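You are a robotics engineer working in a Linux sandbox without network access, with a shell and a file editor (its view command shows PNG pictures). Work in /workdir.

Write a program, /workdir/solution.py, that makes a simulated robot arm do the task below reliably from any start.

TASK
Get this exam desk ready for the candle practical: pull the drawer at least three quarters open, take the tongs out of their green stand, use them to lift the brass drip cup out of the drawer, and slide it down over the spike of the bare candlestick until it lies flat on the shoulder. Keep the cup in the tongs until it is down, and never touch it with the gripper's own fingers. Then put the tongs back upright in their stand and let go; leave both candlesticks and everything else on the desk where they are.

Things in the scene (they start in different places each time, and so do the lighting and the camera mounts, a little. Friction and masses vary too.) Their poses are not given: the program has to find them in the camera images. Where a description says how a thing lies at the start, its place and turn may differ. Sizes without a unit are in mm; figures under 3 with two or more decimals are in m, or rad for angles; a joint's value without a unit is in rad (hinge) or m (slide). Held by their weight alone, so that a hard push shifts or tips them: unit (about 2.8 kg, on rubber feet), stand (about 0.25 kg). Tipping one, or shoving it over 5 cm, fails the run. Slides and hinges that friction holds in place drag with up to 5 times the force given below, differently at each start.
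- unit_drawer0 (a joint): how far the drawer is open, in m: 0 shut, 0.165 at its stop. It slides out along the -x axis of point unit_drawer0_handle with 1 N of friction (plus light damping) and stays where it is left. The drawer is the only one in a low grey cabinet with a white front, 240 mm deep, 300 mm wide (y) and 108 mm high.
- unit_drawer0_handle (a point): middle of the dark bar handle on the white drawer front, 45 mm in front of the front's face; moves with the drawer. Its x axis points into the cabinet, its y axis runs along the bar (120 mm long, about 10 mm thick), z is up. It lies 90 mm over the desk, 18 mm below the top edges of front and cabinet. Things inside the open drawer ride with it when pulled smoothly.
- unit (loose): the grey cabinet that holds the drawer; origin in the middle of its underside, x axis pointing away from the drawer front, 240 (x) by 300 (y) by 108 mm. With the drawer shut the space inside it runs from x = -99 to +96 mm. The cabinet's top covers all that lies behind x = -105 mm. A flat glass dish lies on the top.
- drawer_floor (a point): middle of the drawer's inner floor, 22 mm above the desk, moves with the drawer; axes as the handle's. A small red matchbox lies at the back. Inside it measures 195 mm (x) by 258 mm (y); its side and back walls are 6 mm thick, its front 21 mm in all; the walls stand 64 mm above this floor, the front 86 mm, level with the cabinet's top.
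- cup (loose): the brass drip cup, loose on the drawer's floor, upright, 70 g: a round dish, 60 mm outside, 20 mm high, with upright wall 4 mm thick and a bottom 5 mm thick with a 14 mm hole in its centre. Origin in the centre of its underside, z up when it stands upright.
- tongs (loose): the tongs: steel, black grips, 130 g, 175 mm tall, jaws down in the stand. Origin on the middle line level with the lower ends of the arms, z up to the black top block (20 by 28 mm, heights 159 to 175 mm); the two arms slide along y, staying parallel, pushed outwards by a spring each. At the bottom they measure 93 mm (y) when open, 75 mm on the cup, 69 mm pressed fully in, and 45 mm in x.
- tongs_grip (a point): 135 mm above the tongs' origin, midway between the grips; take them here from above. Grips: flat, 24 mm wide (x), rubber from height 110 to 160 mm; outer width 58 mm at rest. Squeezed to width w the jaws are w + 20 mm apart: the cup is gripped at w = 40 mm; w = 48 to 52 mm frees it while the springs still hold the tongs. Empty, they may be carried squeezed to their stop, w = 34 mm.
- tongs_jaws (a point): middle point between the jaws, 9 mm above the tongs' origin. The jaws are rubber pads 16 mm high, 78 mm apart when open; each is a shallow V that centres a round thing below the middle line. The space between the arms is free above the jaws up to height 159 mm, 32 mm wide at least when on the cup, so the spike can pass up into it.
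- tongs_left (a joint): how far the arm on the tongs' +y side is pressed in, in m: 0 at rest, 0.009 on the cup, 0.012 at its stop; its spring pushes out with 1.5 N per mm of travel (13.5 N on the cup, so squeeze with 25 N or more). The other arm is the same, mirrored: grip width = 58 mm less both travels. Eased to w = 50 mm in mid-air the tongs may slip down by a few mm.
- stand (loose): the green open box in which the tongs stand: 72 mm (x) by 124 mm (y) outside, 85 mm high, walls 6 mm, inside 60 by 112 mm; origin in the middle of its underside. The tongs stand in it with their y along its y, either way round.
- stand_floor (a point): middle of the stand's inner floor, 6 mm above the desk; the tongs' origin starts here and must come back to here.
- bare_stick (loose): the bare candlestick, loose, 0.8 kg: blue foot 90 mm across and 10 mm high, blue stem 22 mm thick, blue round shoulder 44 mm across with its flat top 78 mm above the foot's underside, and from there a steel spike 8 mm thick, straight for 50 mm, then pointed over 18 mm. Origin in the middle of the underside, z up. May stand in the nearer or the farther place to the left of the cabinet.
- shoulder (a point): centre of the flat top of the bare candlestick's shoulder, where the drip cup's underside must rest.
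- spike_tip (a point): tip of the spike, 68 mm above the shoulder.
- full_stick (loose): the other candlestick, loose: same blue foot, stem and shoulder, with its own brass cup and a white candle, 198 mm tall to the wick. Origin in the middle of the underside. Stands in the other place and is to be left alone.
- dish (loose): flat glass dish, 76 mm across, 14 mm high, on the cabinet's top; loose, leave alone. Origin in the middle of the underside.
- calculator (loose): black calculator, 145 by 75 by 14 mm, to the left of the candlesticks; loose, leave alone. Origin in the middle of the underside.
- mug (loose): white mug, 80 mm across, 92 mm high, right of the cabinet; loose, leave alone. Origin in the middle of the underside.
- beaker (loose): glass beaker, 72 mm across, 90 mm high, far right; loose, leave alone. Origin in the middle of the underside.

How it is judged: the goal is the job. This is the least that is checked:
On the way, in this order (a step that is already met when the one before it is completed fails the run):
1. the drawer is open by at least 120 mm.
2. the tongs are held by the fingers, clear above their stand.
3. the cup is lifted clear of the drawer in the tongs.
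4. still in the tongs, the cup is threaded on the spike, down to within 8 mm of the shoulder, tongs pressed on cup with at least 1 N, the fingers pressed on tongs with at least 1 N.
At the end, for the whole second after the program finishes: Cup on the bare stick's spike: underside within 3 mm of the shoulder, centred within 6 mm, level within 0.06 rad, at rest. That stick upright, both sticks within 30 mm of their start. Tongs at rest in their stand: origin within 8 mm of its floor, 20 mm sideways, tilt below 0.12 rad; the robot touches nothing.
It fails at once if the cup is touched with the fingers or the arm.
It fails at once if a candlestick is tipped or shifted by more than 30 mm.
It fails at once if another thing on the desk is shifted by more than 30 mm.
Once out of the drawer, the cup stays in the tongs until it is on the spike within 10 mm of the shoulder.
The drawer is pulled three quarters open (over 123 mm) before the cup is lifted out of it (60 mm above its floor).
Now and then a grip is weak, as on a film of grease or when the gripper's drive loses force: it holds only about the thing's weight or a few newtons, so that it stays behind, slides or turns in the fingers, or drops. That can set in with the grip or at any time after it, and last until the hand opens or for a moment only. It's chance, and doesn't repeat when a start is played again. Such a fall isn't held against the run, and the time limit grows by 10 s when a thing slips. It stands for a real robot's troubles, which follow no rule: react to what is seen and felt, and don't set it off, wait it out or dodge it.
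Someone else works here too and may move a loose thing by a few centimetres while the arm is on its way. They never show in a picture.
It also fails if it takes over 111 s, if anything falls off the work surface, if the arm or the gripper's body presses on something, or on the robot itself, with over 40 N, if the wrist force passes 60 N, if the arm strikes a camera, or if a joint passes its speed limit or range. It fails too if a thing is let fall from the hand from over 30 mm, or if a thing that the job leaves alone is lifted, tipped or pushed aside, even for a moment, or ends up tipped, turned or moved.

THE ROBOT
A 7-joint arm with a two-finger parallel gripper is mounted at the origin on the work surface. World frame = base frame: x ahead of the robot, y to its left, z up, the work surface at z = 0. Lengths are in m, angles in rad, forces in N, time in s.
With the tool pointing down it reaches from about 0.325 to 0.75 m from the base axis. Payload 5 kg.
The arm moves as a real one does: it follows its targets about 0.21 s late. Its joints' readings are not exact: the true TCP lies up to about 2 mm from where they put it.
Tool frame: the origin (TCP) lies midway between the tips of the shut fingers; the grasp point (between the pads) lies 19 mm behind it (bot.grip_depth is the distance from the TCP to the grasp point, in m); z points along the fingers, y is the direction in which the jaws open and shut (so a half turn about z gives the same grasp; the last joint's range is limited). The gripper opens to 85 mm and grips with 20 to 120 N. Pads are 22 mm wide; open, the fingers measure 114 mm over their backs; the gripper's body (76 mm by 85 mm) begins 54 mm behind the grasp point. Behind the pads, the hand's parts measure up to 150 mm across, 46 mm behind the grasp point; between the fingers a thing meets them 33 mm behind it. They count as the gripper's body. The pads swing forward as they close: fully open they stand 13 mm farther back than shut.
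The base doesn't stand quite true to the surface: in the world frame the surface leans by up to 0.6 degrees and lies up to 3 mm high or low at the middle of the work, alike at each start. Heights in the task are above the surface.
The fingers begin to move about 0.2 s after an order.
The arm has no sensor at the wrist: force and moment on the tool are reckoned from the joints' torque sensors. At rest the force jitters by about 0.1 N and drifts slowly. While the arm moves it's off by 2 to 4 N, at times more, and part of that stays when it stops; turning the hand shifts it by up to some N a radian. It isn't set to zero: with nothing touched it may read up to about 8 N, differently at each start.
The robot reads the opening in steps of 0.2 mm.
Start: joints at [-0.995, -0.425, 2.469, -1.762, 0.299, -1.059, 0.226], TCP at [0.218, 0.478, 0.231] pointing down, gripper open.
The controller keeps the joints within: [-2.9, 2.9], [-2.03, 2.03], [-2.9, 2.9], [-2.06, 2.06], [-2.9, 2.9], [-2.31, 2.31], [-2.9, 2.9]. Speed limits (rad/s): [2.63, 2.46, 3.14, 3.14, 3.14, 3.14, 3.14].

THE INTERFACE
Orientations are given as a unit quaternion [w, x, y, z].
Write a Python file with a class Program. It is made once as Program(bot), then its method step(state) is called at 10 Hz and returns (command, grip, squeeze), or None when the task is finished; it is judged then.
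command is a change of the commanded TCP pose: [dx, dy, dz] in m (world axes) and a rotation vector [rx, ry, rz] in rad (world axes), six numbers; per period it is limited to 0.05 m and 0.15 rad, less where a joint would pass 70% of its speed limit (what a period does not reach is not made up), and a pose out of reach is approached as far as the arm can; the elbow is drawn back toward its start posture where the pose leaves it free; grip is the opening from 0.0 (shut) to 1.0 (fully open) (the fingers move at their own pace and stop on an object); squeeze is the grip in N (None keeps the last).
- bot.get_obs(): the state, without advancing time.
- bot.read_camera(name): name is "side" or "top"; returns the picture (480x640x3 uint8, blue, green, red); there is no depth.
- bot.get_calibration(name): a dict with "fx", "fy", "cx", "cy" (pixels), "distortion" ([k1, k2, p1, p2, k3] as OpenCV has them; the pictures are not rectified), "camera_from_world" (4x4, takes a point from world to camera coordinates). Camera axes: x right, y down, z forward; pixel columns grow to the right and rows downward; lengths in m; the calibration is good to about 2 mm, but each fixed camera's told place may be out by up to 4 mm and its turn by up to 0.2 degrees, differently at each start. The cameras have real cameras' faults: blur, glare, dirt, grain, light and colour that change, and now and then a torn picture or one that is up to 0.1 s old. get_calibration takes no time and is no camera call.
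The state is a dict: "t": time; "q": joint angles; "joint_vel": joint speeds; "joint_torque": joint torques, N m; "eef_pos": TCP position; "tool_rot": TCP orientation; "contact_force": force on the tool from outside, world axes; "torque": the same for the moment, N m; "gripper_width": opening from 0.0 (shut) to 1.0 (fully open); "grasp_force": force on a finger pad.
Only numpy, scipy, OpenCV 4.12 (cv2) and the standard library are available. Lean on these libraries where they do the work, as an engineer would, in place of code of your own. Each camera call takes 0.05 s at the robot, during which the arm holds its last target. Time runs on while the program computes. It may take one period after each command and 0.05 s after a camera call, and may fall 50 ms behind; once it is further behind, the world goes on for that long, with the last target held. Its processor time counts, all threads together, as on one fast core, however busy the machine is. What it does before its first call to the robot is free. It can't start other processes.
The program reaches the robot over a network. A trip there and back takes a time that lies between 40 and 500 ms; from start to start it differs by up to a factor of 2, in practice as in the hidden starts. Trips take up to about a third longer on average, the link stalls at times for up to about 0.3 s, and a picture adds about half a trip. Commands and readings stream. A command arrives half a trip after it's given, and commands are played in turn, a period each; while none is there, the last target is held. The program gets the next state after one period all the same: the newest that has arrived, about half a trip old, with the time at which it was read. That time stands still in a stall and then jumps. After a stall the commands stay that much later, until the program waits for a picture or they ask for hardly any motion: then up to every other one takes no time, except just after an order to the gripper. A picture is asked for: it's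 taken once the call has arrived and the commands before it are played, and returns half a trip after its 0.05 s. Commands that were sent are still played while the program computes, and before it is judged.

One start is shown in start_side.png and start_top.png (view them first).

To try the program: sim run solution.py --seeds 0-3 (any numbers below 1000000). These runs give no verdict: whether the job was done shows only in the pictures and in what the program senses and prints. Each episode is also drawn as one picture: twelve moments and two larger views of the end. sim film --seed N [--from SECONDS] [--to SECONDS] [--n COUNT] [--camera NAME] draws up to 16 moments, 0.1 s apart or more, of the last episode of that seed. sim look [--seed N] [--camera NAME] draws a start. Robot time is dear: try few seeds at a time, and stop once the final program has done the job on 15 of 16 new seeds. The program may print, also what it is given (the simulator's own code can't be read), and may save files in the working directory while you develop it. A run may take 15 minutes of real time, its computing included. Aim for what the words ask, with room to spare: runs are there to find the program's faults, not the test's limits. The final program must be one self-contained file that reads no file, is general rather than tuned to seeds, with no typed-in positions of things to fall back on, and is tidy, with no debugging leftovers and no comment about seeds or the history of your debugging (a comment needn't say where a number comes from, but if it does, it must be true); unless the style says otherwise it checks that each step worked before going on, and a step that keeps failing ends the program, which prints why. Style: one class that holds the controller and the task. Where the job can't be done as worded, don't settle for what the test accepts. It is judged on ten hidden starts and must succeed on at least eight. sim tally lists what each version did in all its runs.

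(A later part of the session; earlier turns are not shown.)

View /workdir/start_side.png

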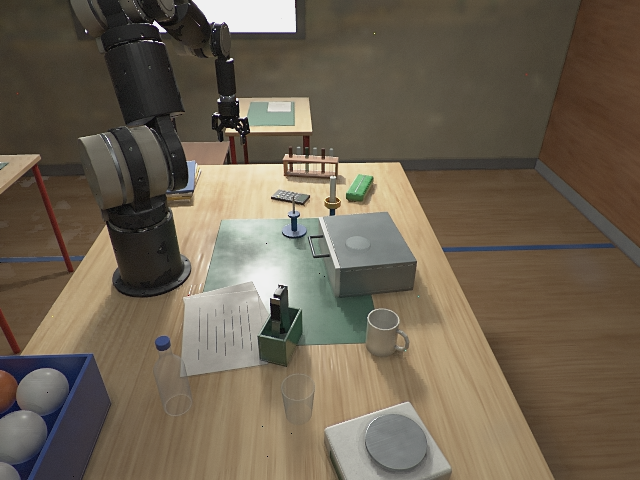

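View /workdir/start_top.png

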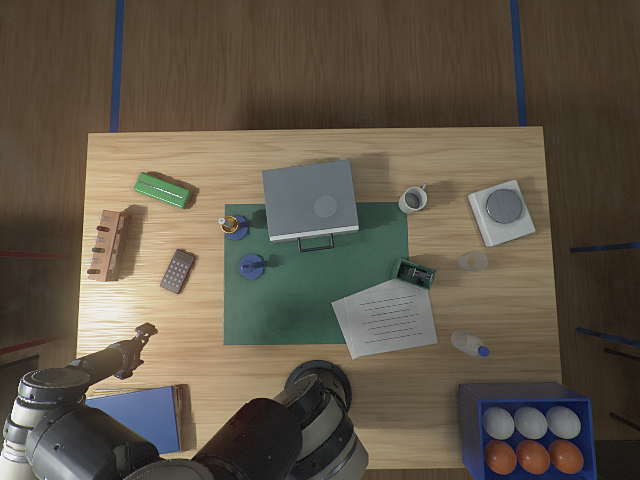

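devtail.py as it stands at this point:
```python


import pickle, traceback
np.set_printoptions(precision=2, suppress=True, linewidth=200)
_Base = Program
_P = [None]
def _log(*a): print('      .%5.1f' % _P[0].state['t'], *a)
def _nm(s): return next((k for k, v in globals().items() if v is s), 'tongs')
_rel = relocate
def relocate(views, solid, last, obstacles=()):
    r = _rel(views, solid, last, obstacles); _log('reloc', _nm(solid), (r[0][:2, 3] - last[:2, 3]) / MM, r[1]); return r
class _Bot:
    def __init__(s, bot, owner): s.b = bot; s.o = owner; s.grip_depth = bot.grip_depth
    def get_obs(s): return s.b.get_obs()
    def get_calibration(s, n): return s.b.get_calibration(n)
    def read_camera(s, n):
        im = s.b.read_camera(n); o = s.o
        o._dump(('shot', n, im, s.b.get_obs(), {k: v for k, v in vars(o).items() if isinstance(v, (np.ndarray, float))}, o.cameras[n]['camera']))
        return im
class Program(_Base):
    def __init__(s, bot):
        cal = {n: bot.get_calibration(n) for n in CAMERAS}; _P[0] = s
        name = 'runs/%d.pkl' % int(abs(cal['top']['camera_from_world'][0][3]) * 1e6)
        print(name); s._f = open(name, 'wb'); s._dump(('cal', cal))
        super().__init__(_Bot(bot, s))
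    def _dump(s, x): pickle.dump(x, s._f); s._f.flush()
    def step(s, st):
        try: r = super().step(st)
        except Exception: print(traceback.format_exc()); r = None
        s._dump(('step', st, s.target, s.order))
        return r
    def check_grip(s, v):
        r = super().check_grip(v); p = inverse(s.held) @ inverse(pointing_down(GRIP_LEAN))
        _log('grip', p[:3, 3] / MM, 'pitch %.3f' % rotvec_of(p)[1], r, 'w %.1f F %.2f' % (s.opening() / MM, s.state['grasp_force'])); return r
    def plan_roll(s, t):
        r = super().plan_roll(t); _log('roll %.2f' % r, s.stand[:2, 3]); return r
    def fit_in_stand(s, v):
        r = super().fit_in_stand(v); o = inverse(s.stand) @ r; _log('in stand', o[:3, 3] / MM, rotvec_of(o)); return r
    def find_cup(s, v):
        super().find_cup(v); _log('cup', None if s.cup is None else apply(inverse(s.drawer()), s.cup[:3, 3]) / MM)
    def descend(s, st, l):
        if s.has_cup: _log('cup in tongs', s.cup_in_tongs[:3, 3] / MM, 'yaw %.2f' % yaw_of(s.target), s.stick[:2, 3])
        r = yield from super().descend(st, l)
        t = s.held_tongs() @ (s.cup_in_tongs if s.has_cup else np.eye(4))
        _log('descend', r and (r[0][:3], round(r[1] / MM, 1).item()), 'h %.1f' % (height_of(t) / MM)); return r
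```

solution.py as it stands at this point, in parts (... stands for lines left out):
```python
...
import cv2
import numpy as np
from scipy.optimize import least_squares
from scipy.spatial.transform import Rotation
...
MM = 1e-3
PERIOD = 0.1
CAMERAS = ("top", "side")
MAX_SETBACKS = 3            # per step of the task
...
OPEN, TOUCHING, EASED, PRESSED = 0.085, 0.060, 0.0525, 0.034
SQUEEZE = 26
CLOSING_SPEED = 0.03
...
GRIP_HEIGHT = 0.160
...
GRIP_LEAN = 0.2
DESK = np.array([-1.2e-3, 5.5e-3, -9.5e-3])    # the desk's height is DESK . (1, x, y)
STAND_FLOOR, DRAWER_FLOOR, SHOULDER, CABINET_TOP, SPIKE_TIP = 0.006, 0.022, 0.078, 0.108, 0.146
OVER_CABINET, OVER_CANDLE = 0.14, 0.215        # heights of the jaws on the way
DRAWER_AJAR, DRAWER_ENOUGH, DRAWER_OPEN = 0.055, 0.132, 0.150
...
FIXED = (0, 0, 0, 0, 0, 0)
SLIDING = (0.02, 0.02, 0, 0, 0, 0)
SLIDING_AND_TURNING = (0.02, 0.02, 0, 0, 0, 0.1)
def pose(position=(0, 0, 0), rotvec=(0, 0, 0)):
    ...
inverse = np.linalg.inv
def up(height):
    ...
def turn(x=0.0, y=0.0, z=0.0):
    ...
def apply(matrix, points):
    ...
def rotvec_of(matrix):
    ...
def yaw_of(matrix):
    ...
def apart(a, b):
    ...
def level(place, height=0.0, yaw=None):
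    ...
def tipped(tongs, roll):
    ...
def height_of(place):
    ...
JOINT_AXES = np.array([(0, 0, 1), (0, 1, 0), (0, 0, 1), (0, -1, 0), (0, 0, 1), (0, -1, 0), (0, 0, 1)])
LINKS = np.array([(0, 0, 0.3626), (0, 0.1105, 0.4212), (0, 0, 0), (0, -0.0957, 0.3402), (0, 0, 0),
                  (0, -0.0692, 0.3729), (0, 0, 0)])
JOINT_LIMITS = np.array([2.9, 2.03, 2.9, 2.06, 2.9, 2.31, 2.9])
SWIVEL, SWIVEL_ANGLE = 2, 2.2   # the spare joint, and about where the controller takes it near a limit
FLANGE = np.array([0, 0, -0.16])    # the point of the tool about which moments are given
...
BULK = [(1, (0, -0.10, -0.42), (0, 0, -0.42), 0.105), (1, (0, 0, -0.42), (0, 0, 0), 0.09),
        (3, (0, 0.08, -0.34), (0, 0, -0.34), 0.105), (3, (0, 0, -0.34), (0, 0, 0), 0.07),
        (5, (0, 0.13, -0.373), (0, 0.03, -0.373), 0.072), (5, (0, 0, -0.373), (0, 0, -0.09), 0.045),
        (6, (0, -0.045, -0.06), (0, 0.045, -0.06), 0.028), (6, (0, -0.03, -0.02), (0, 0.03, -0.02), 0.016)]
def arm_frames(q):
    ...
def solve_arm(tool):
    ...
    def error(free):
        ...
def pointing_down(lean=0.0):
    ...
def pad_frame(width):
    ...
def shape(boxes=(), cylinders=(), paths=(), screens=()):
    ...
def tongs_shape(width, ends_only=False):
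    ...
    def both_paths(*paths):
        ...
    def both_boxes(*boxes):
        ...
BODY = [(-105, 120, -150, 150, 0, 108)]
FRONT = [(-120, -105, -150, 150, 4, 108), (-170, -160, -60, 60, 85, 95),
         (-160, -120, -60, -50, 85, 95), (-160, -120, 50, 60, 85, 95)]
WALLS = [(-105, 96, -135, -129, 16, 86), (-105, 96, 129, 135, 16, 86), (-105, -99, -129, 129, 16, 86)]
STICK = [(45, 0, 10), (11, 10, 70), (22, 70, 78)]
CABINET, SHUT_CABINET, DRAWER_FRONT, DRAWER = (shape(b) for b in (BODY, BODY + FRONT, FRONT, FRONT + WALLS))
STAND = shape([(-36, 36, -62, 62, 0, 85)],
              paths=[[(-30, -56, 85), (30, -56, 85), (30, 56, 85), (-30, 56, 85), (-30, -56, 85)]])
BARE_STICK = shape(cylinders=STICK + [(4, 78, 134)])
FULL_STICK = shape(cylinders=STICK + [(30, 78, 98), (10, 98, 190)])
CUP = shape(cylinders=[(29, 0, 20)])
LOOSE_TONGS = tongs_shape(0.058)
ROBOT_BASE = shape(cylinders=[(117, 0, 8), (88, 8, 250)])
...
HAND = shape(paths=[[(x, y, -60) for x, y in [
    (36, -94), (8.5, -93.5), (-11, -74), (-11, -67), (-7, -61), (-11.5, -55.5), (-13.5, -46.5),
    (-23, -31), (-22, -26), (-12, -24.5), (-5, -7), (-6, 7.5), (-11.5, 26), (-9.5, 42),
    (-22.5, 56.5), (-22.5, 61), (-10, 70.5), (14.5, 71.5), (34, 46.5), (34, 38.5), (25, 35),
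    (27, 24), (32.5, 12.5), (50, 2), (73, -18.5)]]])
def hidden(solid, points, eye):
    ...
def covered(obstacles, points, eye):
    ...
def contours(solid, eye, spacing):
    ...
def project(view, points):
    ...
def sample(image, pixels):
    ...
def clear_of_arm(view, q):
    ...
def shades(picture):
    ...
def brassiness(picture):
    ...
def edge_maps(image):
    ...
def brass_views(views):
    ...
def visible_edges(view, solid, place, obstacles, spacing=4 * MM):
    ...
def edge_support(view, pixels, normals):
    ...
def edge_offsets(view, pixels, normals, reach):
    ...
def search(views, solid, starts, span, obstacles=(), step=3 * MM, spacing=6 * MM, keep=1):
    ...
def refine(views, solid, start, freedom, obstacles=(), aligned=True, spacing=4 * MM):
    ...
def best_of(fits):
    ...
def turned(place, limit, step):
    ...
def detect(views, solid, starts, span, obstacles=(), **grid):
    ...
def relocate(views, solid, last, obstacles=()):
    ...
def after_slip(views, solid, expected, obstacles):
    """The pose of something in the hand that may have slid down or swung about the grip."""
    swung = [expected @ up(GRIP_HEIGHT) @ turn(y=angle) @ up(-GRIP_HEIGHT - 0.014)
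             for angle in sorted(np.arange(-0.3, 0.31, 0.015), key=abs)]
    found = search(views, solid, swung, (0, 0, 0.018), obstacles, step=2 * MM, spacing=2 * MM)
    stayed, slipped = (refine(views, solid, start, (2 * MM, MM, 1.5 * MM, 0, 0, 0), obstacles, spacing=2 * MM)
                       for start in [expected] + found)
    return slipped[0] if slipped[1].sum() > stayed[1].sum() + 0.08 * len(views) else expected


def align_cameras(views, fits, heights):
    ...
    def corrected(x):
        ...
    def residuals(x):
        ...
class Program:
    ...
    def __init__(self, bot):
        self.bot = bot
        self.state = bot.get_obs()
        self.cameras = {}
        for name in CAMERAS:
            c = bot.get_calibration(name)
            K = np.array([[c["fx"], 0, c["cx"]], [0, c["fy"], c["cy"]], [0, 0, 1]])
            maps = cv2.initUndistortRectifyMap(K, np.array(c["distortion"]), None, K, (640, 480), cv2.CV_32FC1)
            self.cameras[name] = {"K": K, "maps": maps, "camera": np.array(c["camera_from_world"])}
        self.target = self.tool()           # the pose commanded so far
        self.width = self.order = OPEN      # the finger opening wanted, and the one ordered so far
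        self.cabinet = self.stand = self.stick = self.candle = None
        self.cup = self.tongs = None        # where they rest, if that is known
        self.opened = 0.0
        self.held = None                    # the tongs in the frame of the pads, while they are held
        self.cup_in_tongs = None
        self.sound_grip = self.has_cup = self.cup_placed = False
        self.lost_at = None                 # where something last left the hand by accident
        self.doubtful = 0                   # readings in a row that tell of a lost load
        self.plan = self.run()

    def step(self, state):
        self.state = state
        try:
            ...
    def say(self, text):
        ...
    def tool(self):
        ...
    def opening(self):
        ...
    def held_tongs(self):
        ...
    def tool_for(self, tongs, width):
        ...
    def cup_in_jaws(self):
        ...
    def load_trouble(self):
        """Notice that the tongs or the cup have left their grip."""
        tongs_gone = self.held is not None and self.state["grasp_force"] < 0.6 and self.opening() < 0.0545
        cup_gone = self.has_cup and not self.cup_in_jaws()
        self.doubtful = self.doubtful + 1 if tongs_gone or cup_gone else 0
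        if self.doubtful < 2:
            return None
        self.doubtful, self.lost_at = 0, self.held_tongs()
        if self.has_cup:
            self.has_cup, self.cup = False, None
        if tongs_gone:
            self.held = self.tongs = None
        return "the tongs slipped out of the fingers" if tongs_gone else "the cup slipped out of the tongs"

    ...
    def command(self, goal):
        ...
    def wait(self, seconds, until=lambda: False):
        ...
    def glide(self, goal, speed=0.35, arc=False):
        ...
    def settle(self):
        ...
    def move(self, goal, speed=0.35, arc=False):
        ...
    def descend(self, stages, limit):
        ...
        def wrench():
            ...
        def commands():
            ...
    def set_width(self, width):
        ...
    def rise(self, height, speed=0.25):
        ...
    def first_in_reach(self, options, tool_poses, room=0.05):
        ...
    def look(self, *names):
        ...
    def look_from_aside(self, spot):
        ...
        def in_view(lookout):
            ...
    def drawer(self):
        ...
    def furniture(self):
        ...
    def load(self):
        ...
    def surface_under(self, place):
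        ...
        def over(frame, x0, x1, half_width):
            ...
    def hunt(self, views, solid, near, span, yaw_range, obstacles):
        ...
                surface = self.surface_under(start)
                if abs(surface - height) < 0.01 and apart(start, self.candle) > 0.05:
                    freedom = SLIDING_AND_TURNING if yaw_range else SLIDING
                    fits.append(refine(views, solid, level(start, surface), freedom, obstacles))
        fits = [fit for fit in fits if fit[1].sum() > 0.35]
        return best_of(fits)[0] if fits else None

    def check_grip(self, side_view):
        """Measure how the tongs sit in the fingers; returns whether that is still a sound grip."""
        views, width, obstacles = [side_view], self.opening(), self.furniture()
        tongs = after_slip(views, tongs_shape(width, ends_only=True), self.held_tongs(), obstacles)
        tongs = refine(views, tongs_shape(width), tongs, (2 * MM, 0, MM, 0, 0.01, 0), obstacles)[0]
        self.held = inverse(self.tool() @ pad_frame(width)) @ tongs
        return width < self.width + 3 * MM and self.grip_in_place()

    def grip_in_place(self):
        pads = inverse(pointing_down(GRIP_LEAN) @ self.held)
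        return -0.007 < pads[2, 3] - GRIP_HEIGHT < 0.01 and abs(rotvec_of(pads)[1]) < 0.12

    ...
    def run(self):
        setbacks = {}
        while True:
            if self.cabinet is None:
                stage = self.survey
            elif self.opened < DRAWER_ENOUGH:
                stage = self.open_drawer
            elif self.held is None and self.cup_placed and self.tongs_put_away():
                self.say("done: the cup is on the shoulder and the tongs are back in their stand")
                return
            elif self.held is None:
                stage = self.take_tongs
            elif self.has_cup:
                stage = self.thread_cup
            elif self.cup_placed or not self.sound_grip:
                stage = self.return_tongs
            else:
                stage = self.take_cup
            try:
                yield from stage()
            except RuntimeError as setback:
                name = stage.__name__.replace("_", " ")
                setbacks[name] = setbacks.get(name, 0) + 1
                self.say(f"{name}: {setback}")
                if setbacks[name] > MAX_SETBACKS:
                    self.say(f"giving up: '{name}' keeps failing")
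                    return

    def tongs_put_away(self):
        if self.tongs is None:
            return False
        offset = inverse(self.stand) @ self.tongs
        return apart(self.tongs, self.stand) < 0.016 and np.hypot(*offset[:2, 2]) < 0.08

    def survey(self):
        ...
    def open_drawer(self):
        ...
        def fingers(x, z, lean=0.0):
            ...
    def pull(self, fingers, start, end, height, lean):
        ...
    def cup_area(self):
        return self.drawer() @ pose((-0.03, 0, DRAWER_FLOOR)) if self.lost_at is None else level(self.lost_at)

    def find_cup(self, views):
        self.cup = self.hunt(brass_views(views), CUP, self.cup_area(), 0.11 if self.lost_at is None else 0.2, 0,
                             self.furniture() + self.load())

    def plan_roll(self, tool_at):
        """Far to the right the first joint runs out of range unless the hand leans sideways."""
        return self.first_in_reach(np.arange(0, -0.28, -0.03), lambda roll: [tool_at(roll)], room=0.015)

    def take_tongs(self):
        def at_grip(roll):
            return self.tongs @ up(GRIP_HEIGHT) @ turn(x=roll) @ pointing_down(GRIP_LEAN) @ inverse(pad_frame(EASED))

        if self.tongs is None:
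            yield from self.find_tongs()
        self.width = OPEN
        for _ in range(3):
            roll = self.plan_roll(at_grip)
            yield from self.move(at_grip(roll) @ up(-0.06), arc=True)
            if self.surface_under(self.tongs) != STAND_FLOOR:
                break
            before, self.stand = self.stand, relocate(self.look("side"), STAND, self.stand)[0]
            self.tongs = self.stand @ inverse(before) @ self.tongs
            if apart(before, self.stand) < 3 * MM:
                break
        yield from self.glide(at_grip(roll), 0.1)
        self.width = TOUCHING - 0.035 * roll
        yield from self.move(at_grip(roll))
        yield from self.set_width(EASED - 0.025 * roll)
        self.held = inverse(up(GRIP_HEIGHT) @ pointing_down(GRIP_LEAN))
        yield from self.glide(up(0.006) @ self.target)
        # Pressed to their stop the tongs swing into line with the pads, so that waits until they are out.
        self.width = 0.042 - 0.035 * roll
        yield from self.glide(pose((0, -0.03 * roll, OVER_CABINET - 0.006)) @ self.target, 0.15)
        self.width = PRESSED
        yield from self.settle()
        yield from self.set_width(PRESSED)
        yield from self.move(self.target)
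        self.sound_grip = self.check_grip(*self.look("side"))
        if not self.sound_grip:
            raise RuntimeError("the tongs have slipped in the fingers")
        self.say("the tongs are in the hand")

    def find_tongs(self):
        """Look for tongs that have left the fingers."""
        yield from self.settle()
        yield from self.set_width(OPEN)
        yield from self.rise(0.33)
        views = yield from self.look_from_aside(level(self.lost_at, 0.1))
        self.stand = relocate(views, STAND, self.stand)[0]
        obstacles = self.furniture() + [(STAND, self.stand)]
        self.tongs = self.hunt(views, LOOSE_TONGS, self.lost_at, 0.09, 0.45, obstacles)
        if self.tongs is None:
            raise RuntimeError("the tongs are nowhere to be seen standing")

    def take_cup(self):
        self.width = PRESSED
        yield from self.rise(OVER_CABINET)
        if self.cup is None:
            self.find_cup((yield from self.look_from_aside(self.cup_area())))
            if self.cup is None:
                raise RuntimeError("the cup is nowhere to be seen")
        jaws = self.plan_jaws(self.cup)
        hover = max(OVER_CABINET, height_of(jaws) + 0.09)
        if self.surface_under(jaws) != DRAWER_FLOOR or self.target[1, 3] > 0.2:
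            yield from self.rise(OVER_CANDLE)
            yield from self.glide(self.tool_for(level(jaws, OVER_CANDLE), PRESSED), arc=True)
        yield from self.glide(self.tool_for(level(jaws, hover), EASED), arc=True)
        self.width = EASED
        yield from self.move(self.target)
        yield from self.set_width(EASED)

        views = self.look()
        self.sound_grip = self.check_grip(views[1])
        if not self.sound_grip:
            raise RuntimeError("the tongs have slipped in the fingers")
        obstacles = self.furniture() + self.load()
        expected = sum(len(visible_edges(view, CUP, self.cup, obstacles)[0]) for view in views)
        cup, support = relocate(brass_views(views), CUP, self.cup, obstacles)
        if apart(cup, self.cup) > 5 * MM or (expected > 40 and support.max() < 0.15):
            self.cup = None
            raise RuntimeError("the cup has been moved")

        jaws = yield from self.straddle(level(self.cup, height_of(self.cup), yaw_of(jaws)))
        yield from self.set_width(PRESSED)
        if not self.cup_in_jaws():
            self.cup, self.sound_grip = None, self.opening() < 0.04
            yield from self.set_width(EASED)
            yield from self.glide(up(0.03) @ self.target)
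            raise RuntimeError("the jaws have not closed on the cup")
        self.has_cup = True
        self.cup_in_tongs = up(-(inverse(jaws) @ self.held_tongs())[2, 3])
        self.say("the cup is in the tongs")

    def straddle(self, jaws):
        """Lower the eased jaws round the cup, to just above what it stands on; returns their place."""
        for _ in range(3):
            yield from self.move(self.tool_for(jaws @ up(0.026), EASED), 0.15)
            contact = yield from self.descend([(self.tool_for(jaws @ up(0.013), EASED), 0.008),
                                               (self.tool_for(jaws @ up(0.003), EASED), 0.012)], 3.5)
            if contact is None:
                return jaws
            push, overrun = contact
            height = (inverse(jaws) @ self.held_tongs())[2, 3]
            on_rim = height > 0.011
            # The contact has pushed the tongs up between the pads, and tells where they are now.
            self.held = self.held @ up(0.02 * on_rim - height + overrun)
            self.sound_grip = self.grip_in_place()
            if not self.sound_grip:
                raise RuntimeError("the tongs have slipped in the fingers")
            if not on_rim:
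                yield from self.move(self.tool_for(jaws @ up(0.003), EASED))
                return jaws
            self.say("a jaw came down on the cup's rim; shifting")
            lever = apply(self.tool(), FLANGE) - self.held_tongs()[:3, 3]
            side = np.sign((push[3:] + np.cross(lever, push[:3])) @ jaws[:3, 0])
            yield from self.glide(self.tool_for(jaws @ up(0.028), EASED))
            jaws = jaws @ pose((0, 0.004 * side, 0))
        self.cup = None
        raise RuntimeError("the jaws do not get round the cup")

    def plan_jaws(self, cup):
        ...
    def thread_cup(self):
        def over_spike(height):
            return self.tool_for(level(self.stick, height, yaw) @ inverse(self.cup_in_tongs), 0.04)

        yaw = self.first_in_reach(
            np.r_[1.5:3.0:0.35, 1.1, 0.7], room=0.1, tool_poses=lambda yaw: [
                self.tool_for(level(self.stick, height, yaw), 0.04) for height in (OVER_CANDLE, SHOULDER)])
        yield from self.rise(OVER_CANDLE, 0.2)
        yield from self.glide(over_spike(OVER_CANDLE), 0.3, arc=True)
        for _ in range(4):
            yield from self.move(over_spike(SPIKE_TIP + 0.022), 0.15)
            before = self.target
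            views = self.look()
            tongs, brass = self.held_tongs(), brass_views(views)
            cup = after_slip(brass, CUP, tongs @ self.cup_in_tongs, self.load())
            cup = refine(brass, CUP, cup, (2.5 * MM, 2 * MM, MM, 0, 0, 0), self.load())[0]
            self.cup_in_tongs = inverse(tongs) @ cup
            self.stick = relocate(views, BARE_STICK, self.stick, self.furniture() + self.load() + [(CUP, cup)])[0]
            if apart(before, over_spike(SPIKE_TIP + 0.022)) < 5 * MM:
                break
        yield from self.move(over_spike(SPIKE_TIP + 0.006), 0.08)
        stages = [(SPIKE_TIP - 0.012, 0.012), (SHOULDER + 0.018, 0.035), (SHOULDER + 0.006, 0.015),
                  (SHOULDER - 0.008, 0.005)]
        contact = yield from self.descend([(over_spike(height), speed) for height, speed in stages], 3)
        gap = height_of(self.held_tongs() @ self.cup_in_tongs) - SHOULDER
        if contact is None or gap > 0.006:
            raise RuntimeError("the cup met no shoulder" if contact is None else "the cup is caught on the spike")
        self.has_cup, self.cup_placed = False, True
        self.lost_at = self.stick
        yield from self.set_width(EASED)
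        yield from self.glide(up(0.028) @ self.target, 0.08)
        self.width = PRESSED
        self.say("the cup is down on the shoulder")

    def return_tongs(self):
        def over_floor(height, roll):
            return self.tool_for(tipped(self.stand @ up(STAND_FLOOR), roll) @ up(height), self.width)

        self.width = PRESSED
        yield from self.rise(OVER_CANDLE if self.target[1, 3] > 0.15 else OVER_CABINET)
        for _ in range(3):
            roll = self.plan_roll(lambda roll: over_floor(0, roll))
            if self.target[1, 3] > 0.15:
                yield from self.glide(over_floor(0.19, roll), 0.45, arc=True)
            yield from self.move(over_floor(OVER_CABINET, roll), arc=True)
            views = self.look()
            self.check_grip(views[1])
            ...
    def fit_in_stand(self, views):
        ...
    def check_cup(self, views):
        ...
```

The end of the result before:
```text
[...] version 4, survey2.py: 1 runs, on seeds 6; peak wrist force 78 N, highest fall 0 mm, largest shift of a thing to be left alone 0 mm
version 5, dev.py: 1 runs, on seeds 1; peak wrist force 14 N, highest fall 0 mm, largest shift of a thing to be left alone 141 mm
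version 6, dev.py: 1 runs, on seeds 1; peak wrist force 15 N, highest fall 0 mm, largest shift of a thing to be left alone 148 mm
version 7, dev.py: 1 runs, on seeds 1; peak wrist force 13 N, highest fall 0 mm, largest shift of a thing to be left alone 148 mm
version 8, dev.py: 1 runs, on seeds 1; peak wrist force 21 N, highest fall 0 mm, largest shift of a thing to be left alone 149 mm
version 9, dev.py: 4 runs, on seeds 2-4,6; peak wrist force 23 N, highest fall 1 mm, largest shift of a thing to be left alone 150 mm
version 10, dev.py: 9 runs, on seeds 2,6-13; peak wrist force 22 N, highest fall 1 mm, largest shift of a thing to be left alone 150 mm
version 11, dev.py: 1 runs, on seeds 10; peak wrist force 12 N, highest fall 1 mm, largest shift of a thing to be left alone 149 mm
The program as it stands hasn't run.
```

```bash
cd /workdir && sed -n 1000,1030p solution.py; cat ev.py rl.py; ls runs; sim --help; sim run --help
```

```text
        upright = pose((over_floor(0, 0) - over_floor(0, roll))[:3, 3]) @ self.target
        self.held, self.width = None, TOUCHING - 0.035 * roll
        yield from self.glide(upright, 0.06)
        yield from self.set_width(OPEN)
        yield from self.move(self.target @ up(-0.07))
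        self.tongs = self.fit_in_stand(self.look("side"))
        if not self.tongs_put_away():
            raise RuntimeError("the tongs do not stand upright in the stand")

    def fit_in_stand(self, views):
        """The pose of the tongs in their stand, upright or leaning on its wall."""
        home, obstacles = self.stand @ up(STAND_FLOOR), [(STAND, self.stand)]
        leaning = [home @ turn(y=angle) for angle in (0, -0.1, 0.1, -0.2, 0.2, -0.3, 0.3)]
        found = search(views, LOOSE_TONGS, leaning, (0.009, 0.009, 0), obstacles)
        stayed, moved = (refine(views, LOOSE_TONGS, start, (3 * MM, 3 * MM, 0, 0, 0.01, 0), obstacles)
                         for start in [home] + found)
        return moved[0] if moved[1].sum() > stayed[1].sum() + 0.08 else stayed[0]

    def check_cup(self, views):
        """Make sure that the cup has stayed on the shoulder."""
        seat = self.stick @ up(SHOULDER)
        obstacles = self.furniture() + self.load()
        expected = sum(len(visible_edges(view, CUP, seat, obstacles)[0]) for view in views)
        if expected > 60 and refine(brass_views(views), CUP, seat, SLIDING, obstacles)[1].max() < 0.12:
            self.cup_placed, self.cup = False, None
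            raise RuntimeError("the cup is not on the candlestick")
import glob,pickle,time
from solution import *
import solution as S
from rl import load
np.set_printoptions(precision=2,suppress=True,linewidth=200)
def mk(cal,shot):
    n,im,st,va,cam=shot;c=cal[n];K=np.array([[c['fx'],0,c['cx']],[0,c['fy'],c['cy']],[0,0,1]])
    m=cv2.initUndistortRectifyMap(K,np.array(c['distortion']),None,K,(640,480),cv2.CV_32FC1);p=cv2.remap(im,*m,cv2.INTER_CUBIC)
    v=dict(K=K,camera=cam,picture=p,**edge_maps(shades(p)));v['free']=clear_of_arm(v,st['q']);return v
def draw(v,items,c,h=40,s=4):
    uv=project(v,np.array(c));M=np.array([[s,0,h*s-uv[0]*s],[0,s,h*s-uv[1]*s]])
    im=cv2.warpAffine(v['picture'],M,(2*h*s,2*h*s),flags=cv2.INTER_CUBIC)
    for sol,pl,ob in items:
        p,n=visible_edges(v,sol,pl,ob)
        if len(p):
          for q in project(v,apply(pl,p))*s+M[:,2]: cv2.circle(im,(int(round(q[0])),int(round(q[1]))),1,(0,0,255),-1)
    return im
def sheet(ims,n,f='v.png'):
    ims=list(ims)
    while len(ims)%n: ims.append(ims[0]*0)
    cv2.imwrite(f,np.vstack([np.hstack(ims[i:i+n]) for i in range(0,len(ims),n)]))
NOM=inverse(up(GRIP_HEIGHT)@pointing_down(GRIP_LEAN))
import pickle
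def load(f):
    out=[];fh=open(f if '/' in str(f) else 'runs/%s.pkl'%f,'rb')
    while True:
        try: out.append(pickle.load(fh))
        except Exception: break
    return out[0][1],[o[1:] for o in out if o[0]=='shot'],[o[1:] for o in out if o[0]=='step']
10580.pkl
14482.pkl
16548.pkl
19407.pkl
22720.pkl
33482.pkl
40677.pkl
41273.pkl
49652.pkl
52934.pkl
5456.pkl
7813.pkl
usage: sim [-h] {run,look,film,tally} ...

positional arguments:
  {run,look,film,tally}

options:
  -h, --help            show this help message and exit
usage: sim run [-h] [--seeds SEEDS] [--film] program

positional arguments:
  program

options:
  -h, --help     show this help message and exit
  --seeds SEEDS
  --film
```

```bash
cd /workdir && cp solution.py v3.py && cat > t10.py <<'E'
from ev import *
def after(views, solid, expected, obstacles, sp):
    swung = [expected @ up(GRIP_HEIGHT) @ turn(y=angle) @ up(-GRIP_HEIGHT - 0.014)
             for angle in sorted(np.arange(-0.3, 0.31, 0.015), key=abs)]
    found = search(views, solid, swung, (0, 0, 0.018), obstacles, step=2 * MM, spacing=2 * MM)
    return [refine(views, solid, start, (2 * MM, MM, 1.5 * MM, 0, 0, 0), obstacles, spacing=2 * MM) for start in [expected] + found]
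for f in sorted(glob.glob('runs/*')):
    cal,shots,_=load(f)
    for k,sh in enumerate(shots):
        if sh[0]=='side' and 'held' in sh[3] and sh[2]['eef_pos'][1]>.2 and 'cup_in_tongs' in sh[3]:
            w=sh[2]['gripper_width']*OPEN;G0=arm_frames(sh[2]['q'])[-1]@pad_frame(w)@sh[3]['held']
            vs=brass_views([mk(cal,shots[k-1]),mk(cal,sh)]);G=G0@sh[3]['cup_in_tongs']
            o=[]
            for dz,a in((0,0),(4,0),(7,0),(12,0),(25,0),(0,.04),(5,-.1)):
                D=up(.159+dz*MM)@turn(y=a)@up(-.159)
                st,sl=after(vs,CUP,G@D,[(tongs_shape(w),G0@D)],0);e=(inverse(G)@st[0])[:3,3]*1e3;g=(inverse(G)@sl[0])[:3,3]*1e3
                o.append('%3.0f,%3.0f %.2f>%3.0f,%3.0f %.2f'%(e[0],e[2],st[1].sum(),g[0],g[2],sl[1].sum()))
            print(f[5:10],'|'.join(o))
E
python3 t10.py
```

```text
10580   2, -1 0.81>  3, -2 0.84|  2,  3 0.79>  3, -2 0.85|  1,  5 0.74>  4, -2 0.83|  0, 13 0.46>  3, -1 0.85| -3, 24 0.67>  4, -2 0.81| -3,  1 0.63>  4, -3 0.81| 16,  7 0.29>  4, -2 0.79
14482   2, -1 0.99>  3,  1 0.99|  1,  3 1.00>  3,  1 1.00|  1,  5 0.98>  3, -1 1.05|  0, 13 0.48>  3,  1 1.02| -2, 27 0.64>  3, -2 1.07| -6,  1 0.78>  2,  1 1.01| 18,  8 0.17>  3,  1 1.01
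16548   2,  1 0.69>  1, -4 0.76|  1,  3 0.66>  1, -4 0.78|  0,  5 0.60>  3, -5 0.75|  1, 14 0.54>  3, -5 0.77| -1, 26 0.61>  3, -5 0.76| -4, -1 0.70>  2, -2 0.77| 17,  7 0.05>  2, -5 0.74
19407  -1, -1 0.56>  0,  4 0.81|  0,  4 0.79>  0,  4 0.79| -0,  6 0.78>  0,  5 0.77| -1, 11 0.48>  0,  4 0.77| -3, 27 0.36> -0,  5 0.75| -3,  0 0.60> -2,  5 0.80| 14,  3 0.42> -4,  6 0.73
22720   2,  0 0.78>  4,  0 0.78|  2,  3 0.77>  4,  0 0.75|  2,  4 0.75>  6, -1 0.76|  1, 12 0.51>  6, -1 0.77|  2, 26 0.40>  5, -1 0.74| -5,  1 0.60>  4,  0 0.71| 14,  8 0.26>  6, -1 0.83
33482   3, -1 0.99>  6, -3 0.98|  2,  3 0.97>  6, -3 0.96|  2,  4 0.96>  6, -1 1.00|  2, 14 0.69>  6, -3 0.94| -1, 25 0.86>  6, -1 1.01| -7,  2 0.54>  7, -3 0.99| 12,  4 0.51>  6, -0 0.92
40677   4, -0 0.87>  6,  1 0.81|  3,  3 0.86>  5,  1 0.83|  2,  5 0.78>  6,  0 0.85|  2, 11 0.57>  5,  1 0.85|  0, 25 0.58>  6,  0 0.87| -7,  1 0.52>  5,  1 0.82| 13,  4 0.40>  5,  1 0.84
41273   2, -1 0.93>  3, -2 0.92|  2,  2 0.90>  3, -2 0.94|  1,  3 0.86>  4, -3 0.95|  1, 14 0.56>  3, -2 0.97| -0, 26 0.54>  4, -3 1.02| -5,  0 0.63>  4, -4 0.90| 18,  8 0.13>  4, -2 0.93
49652   1, -1 0.85>  1, -1 0.85|  0,  3 0.82>  1,  0 0.88|  0,  5 0.75>  1,  1 0.88| -0, 12 0.56>  1,  0 0.87|  0, 24 0.45>  1,  1 0.79| -3, -1 0.67>  2, -0 0.78| 16,  5 -0.09>  1,  1 0.83
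52934   1,  1 0.87>  1,  1 0.87|  1,  3 0.85>  1,  1 0.88|  0,  5 0.84>  1, -3 0.89| -1, 15 0.66>  1,  1 0.86| -3, 27 0.70>  2,  1 0.86| -3, -0 0.87>  1, -1 0.97| 18,  8 0.18>  3,  1 0.86
5456.   3, -0 1.00>  6, -1 0.98|  2,  4 1.02>  6, -1 0.99|  1,  6 0.98>  6,  1 1.07|  0, 10 0.77>  6, -1 1.00| -1, 26 0.73>  6,  1 1.07| -5,  2 0.69>  7, -0 1.04| 13,  3 0.71>  6,  1 1.03
7813.   3,  1 0.83>  5, -0 0.76|  2,  3 0.79>  5, -0 0.78|  1,  5 0.75>  5, -4 0.79|  1, 13 0.46>  5, -0 0.76| -2, 26 0.72>  5, -4 0.79| -7,  1 0.60>  5, -3 0.82| 14,  5 0.20>  4,  0 0.76
```

```bash
cd /workdir && cat > t11.py <<'E'
from ev import *
def fit(views,stand,ob=[]):
    home, obstacles = stand @ up(STAND_FLOOR), [(STAND, stand)]+ob
    leaning = [home @ turn(y=angle) for angle in (0, -0.1, 0.1, -0.2, 0.2, -0.3, 0.3)]
    found = search(views, LOOSE_TONGS, leaning, (0.009, 0.009, 0), obstacles)
    return [refine(views, LOOSE_TONGS, start, (3 * MM, 3 * MM, 0, 0, 0.01, 0), obstacles)[1] for start in [home] + found]
for f in sorted(glob.glob('runs/*')):
    cal,shots,_=load(f);o=[]
    for k,sh in enumerate(shots):
        if sh[0]=='side' and 'stand' in sh[3]:
            st=sh[3]['stand'];v=[mk(cal,sh)]
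            both=shots[k-1][0]=='top'
            if both: v=[mk(cal,shots[k-1])]+v
            o.append('%s%.0f %s %s'%('H' if 'held' in sh[3] else 'in',sh[2]['t'],*fit(v,st)))
    print(f[5:10],' | '.join(o))
E
python3 t11.py
```

```text
10580 in8 [0.18 0.39] [0.18 0.39] | in19 [0.   0.33] [0.   0.33] | in21 [0.33] [0.33] | H26 [0.11] [0.13] | H29 [0.02 0.08] [0.03 0.08] | H40 [0.01 0.09] [0.04 0.09] | H53 [0.  0.1] [0.   0.14] | in60 [0.32] [0.32]
14482 in8 [0.16 0.42] [0.16 0.42] | in19 [0.   0.42] [0.   0.42] | in21 [0.42] [0.42] | H27 [0.02] [0.15] | H30 [-0.01  0.03] [0.07 0.04] | H40 [0.01 0.09] [0.09 0.04] | H54 [ 0.   -0.01] [0.   0.17] | in60 [0.43] [0.43]
16548 in6 [0.16 0.44] [0.16 0.44] | in18 [0.   0.35] [0.   0.35] | in20 [0.35] [0.35] | H25 [0.04] [0.16] | H28 [-0.   -0.01] [0.04 0.07] | H40 [-0.01 -0.  ] [0.02 0.08] | H51 [0.   0.03] [0.   0.14] | in58 [0.36] [0.36]
19407 in6 [0.27 0.32] [0.27 0.32] | in17 [0.27 0.33] [0.27 0.33] | in19 [0.36] [0.36] | H24 [0.02] [0.13] | H27 [0.05 0.02] [0.05 0.05] | H38 [0.05 0.04] [0.04 0.07] | H49 [0.   0.03] [0.   0.09] | in55 [0.37] [0.38]
22720 in6 [0.24 0.36] [0.24 0.36] | in17 [0.   0.37] [0.   0.37] | in19 [0.39] [0.38] | H24 [0.07] [0.14] | H27 [-0.03  0.03] [0.02 0.08] | H39 [-0.05  0.03] [0.01 0.08] | H53 [0.   0.05] [0.   0.13] | in60 [0.38] [0.38]
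33482 in6 [0.28 0.33] [0.28 0.33] | in17 [0.19 0.37] [0.19 0.37] | in19 [0.4] [0.4] | H25 [0.05] [0.09] | H28 [ 0.01 -0.04] [-0.    0.06] | H39 [ 0.02 -0.03] [-0.    0.05] | H52 [0.   0.08] [0.   0.13] | in59 [0.37] [0.37]
40677 in8 [0.16 0.43] [0.16 0.43] | in19 [0.16 0.45] [0.16 0.45] | in22 [0.45] [0.45] | H28 [0.03] [0.21] | H31 [0.01 0.04] [0.12 0.09] | H42 [-0.01  0.04] [0.14 0.1 ] | H56 [0.   0.02] [0.   0.24] | in63 [0.45] [0.45]
41273 in8 [0.22 0.42] [0.22 0.42] | in19 [0.   0.36] [0.   0.36] | in22 [0.34] [0.33] | H27 [0.04] [0.09] | H30 [-0.03 -0.09] [0.03 0.07] | H41 [-0.02 -0.08] [0.01 0.07] | H53 [0.   0.08] [0.   0.11] | in60 [0.31] [0.31]
49652 in8 [0.2  0.28] [0.2  0.28] | in19 [0.14 0.28] [0.14 0.28] | in22 [0.26] [0.26] | H28 [0.01] [0.15] | H31 [-0.02 -0.03] [0.07 0.09] | H45 [ 0.   -0.02] [0.08 0.08] | H60 [0.   0.04] [0.   0.03] | in68 [0.25] [0.25]
52934 in6 [0.23 0.43] [0.23 0.43] | in17 [0.   0.39] [0.   0.39] | in20 [0.41] [0.41] | H26 [0.09] [0.13] | H29 [-0.03  0.02] [0.   0.08] | H40 [-0.02 -0.  ] [-0.    0.07] | H54 [0.  0.1] [0.   0.12] | in61 [0.4] [0.4]
5456. in6 [0.15 0.44] [0.16 0.44] | in17 [0.15 0.35] [0.15 0.35] | in19 [0.36] [0.36] | H24 [0.02] [0.11] | H27 [0.05 0.05] [0.05 0.05] | H38 [0.03 0.05] [0.03 0.05] | H52 [ 0.   -0.01] [0.   0.09] | in58 [0.36] [0.36]
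7813. in6 [0.25 0.44] [0.25 0.44] | in17 [0.   0.38] [0.   0.38] | in19 [0.39] [0.39] | H24 [0.02] [0.12] | H27 [-0.01  0.01] [0.03 0.02] | H38 [-0.    0.01] [0.04 0.02] | H50 [0.04 0.01] [0.11 0.06] | in57 [0.37] [0.37]
```

```bash
cd /workdir && cat > ed.py <<'E'
s=open('solution.py').read()
def r(a,b,n=1):
    global s
    assert s.count(a)==n,(a,s.count(a))
    s=s.replace(a,b)
r("stayed[1].sum() + 0.08 * len(views) else","stayed[1].sum() + 0.07 else")
r("        self.lost_at = None                 # where something last left the hand by accident\n",
  "        self.cup_left_at = self.tongs_left_at = None    # where they last left the hand\n")
r("""        self.doubtful, self.lost_at = 0, self.held_tongs()
        if self.has_cup:
            self.has_cup, self.cup = False, None
        if tongs_gone:
            self.held = self.tongs = None
""","""        self.doubtful = 0
        if self.has_cup:
            self.has_cup, self.cup, self.cup_left_at = False, None, self.held_tongs()
        if tongs_gone:
            self.held, self.tongs, self.tongs_left_at = None, None, self.held_tongs()
""")
r('''    def check_grip(self, side_view):
        """Measure how the tongs sit in the fingers; returns whether that is still a sound grip."""
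''','''    def measure_grip(self, side_view):
        """Measure how the tongs sit in the fingers."""
''')
r('''        return width < self.width + 3 * MM and self.grip_in_place()

    def grip_in_place(self):
        pads = inverse(pointing_down(GRIP_LEAN) @ self.held)
        return -0.007 < pads[2, 3] - GRIP_HEIGHT < 0.01 and abs(rotvec_of(pads)[1]) < 0.12
''','''
    def check_grip(self):
        """Tongs that sit badly, or that the fingers cannot squeeze, have to be put back and taken anew."""
        pads = inverse(pointing_down(GRIP_LEAN) @ self.held)
        in_place = -0.007 < pads[2, 3] - GRIP_HEIGHT < 0.01 and abs(rotvec_of(pads)[1]) < 0.12
        self.sound_grip = in_place and self.opening() < self.width + 3 * MM
        if not self.sound_grip:
            raise RuntimeError("the grip on the tongs is weak" if in_place else "the tongs have slipped in the fingers")
''')
r("""            elif self.held is None and self.cup_placed and self.tongs_put_away():
""","""            elif self.held is None and self.tongs is None:
                stage = self.find_tongs
            elif self.held is None and self.cup_placed and self.tongs_put_away():
""")
r("""        if self.tongs is None:
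            return False
        offset""","        offset")
r("""        return self.drawer() @ pose((-0.03, 0, DRAWER_FLOOR)) if self.lost_at is None else level(self.lost_at)

    def find_cup(self, views):
        self.cup = self.hunt(brass_views(views), CUP, self.cup_area(), 0.11 if self.lost_at is None else 0.2, 0,
                             self.furniture() + self.load())
""","""        if self.cup_left_at is None:
            return self.drawer() @ pose((-0.03, 0, DRAWER_FLOOR))
        return level(self.cup_left_at)

    def find_cup(self, views):
        span = 0.11 if self.cup_left_at is None else 0.2
        self.cup = self.hunt(brass_views(views), CUP, self.cup_area(), span, 0, self.furniture() + self.load())
""")
r("""        if self.tongs is None:
            yield from self.find_tongs()
""","")
r("""        self.sound_grip = self.check_grip(*self.look("side"))
        if not self.sound_grip:
            raise RuntimeError("the tongs have slipped in the fingers")
""","""        self.measure_grip(*self.look("side"))
        self.check_grip()
""")
r("""level(self.lost_at, 0.1))
        self.stand = relocate(views, STAND, self.stand)[0]
        obstacles = self.furniture() + [(STAND, self.stand)]
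        self.tongs = self.hunt(views, LOOSE_TONGS, self.lost_at, 0.09, 0.45, obstacles)
        if self.tongs is None:
""","""level(self.tongs_left_at, 0.1))
        self.stand = relocate(views, STAND, self.stand)[0]
        if apart(self.tongs_left_at, self.stand) < 0.07:
            self.tongs = self.fit_in_stand(views)
        if self.tongs is None:
            obstacles = self.furniture() + [(STAND, self.stand)]
            self.tongs = self.hunt(views, LOOSE_TONGS, self.tongs_left_at, 0.09, 0.45, obstacles)
        if self.tongs is None:
""")
r("""                raise RuntimeError("the cup is nowhere to be seen")
""","""                raise RuntimeError("the cup is nowhere to be seen")
            self.check_grip()
""")
r("""        self.sound_grip = self.check_grip(views[1])
        if not self.sound_grip:
            raise RuntimeError("the tongs have slipped in the fingers")
""","""        self.measure_grip(views[1])
        self.check_grip()
""")
r("""            self.sound_grip = self.grip_in_place()
            if not self.sound_grip:
                raise RuntimeError("the tongs have slipped in the fingers")
""","""            self.check_grip()
""")
r("""(SHOULDER + 0.018, 0.035), (SHOULDER + 0.006, 0.015),
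                  (SHOULDER - 0.008, 0.005)]""","""(SHOULDER + 0.02, 0.035), (SHOULDER + 0.007, 0.015),
                  (SHOULDER - 0.01, 0.005)]""")
r("gap > 0.006","gap > 0.008")
r("""        self.has_cup, self.cup_placed = False, True
        self.lost_at = self.stick
""","""        self.has_cup, self.cup_placed, self.cup_left_at = False, True, self.stick
""")
r("            self.check_grip(views[1])\n","            self.measure_grip(views[1])\n")
r("""        self.held, self.width = None, TOUCHING - 0.035 * roll
""","""        self.held, self.tongs, self.tongs_left_at = None, None, self.stand
        self.width = TOUCHING - 0.035 * roll
""")
r("        if not self.tongs_put_away():","        if self.tongs is None or not self.tongs_put_away():")
r('upright or leaning on its wall."""','upright or leaning on its wall; None if they are not in it."""')
r("""        return moved[0] if moved[1].sum() > stayed[1].sum() + 0.08 else stayed[0]
""","""        place, support, _ = moved if moved[1].sum() > stayed[1].sum() + 0.08 else stayed
        return place if support.max() > 0.2 else None
""")
open('solution.py','w').write(s)
d=open('devtail.py').read()
d=d.replace("""def check_grip(s, v):
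        r = super().check_grip(v);""","""def measure_grip(s, v):
        r = super().measure_grip(v);""").replace("""r = super().fit_in_stand(v); o = inverse(s.stand) @ r;""","""r = super().fit_in_stand(v); o = inverse(s.stand) @ (r if r is not None else np.eye(4));""")
open('devtail.py','w').write(d)
E
python3 ed.py; grep -n lost_at solution.py
cat > injA.py <<'E'

_Dev = Program
def _mv(p, x, y, a=0): return level(pose((x, y, 0)) @ p @ turn(z=a), height_of(p))
class Program(_Dev):
    n = 0
    def survey(s):
        yield from super().survey()
        s.cabinet = _mv(s.cabinet, .02, -.025, .06); s.stand = _mv(s.stand, .028, .025, -.1); s.stick = _mv(s.stick, -.025, .028)
        s.tongs = s.stand @ up(STAND_FLOOR)
    def take_cup(s):
        if s.n == 0: s.n = 1; s.cup = _mv(s.cup, .012, .028)
        yield from super().take_cup()
    def return_tongs(s):
        s.stand = _mv(s.stand, -.02, .03, .1)
        yield from super().return_tongs()
E
cat > inj.sh <<'E'
cat solution.py devtail.py $1 > inj.py; sim run inj.py --seeds $2 | grep -v "drawn, pic"
E
sh inj.sh injA.py 0
```

```text
seed 0: ran (81.89 s, 1.83 s of it while the program computed)
  peaks (forces smoothed over 0.04 s; joint_speed as a share of its limit): {'wrist_N': 14.53, 'joint_speed': 0.37}
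  printed:
    runs/28635.pkl
          .  6.4 reloc SHUT_CABINET [-19.5   25.26] [0.66 0.54]
          .  8.9 reloc SHUT_CABINET [-0.27 -0.23] [0.67 0.55]
          . 20.3 reloc CABINET [ 0.09 -0.18] [0.56 0.59]
     20.3 s: the drawer is 148 mm open
          . 20.3 cup [-29.77  60.02  22.  ]
          . 20.3 roll 0.00 [ 0.42 -0.18]
          . 22.5 reloc STAND [-27.73 -24.96] [0.5]
          . 22.5 roll 0.00 [ 0.39 -0.21]
          . 24.2 reloc STAND [0. 0.] [0.49]
          . 29.8 grip [ -0.96   0.   160.62] pitch -0.004 None w 34.2 F 16.86
     29.8 s: the tongs are in the hand
          . 33.6 grip [ -0.4    0.   160.91] pitch -0.004 None w 52.6 F 3.84
          . 33.6 reloc CUP [-12.11 -28.15] [0.48 0.35]
     33.6 s: take cup: the cup has been moved
          . 37.2 cup [-29.77  60.09  22.  ]
          . 40.8 grip [ -0.37  -0.   161.11] pitch -0.005 None w 52.6 F 3.84
          . 40.8 reloc CUP [-0.55 -0.03] [0.44 0.36]
          . 45.6 descend None h 25.5
     47.3 s: the cup is in the tongs
          . 53.1 reloc BARE_STICK [ 24.91 -27.8 ] [0.52 0.44]
          . 55.2 reloc BARE_STICK [ 0.02 -0.24] [0.49 0.44]
          . 56.4 cup in tongs [-0.05  0.55  3.82] yaw 1.50 [0.36 0.42]
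          . 61.8 descend (array([0.12, 0.04, 3.13]), 1.1) h 83.0
     63.0 s: the cup is down on the shoulder
          . 63.9 roll 0.00 [ 0.37 -0.18]
          . 69.7 grip [ -0.6   -0.   161.48] pitch -0.005 None w 34.2 F 16.98
          . 69.7 reloc STAND [ 20.01 -30.14] [0.   0.55]
          . 69.7 roll 0.00 [ 0.39 -0.21]
          . 72.2 grip [ -0.64  -0.   161.82] pitch -0.002 None w 34.2 F 17.07
          . 72.2 reloc STAND [0. 0.] [0.   0.55]
          . 78.0 descend (array([-0.39, -0.52,  9.14]), 2.2) h 4.6
          . 80.5 in stand [ 0.97 -1.43  6.  ] [-0. -0.  0.]
     80.5 s: done: the cup is on the shoulder and the tongs are back in their stand
1 run
```

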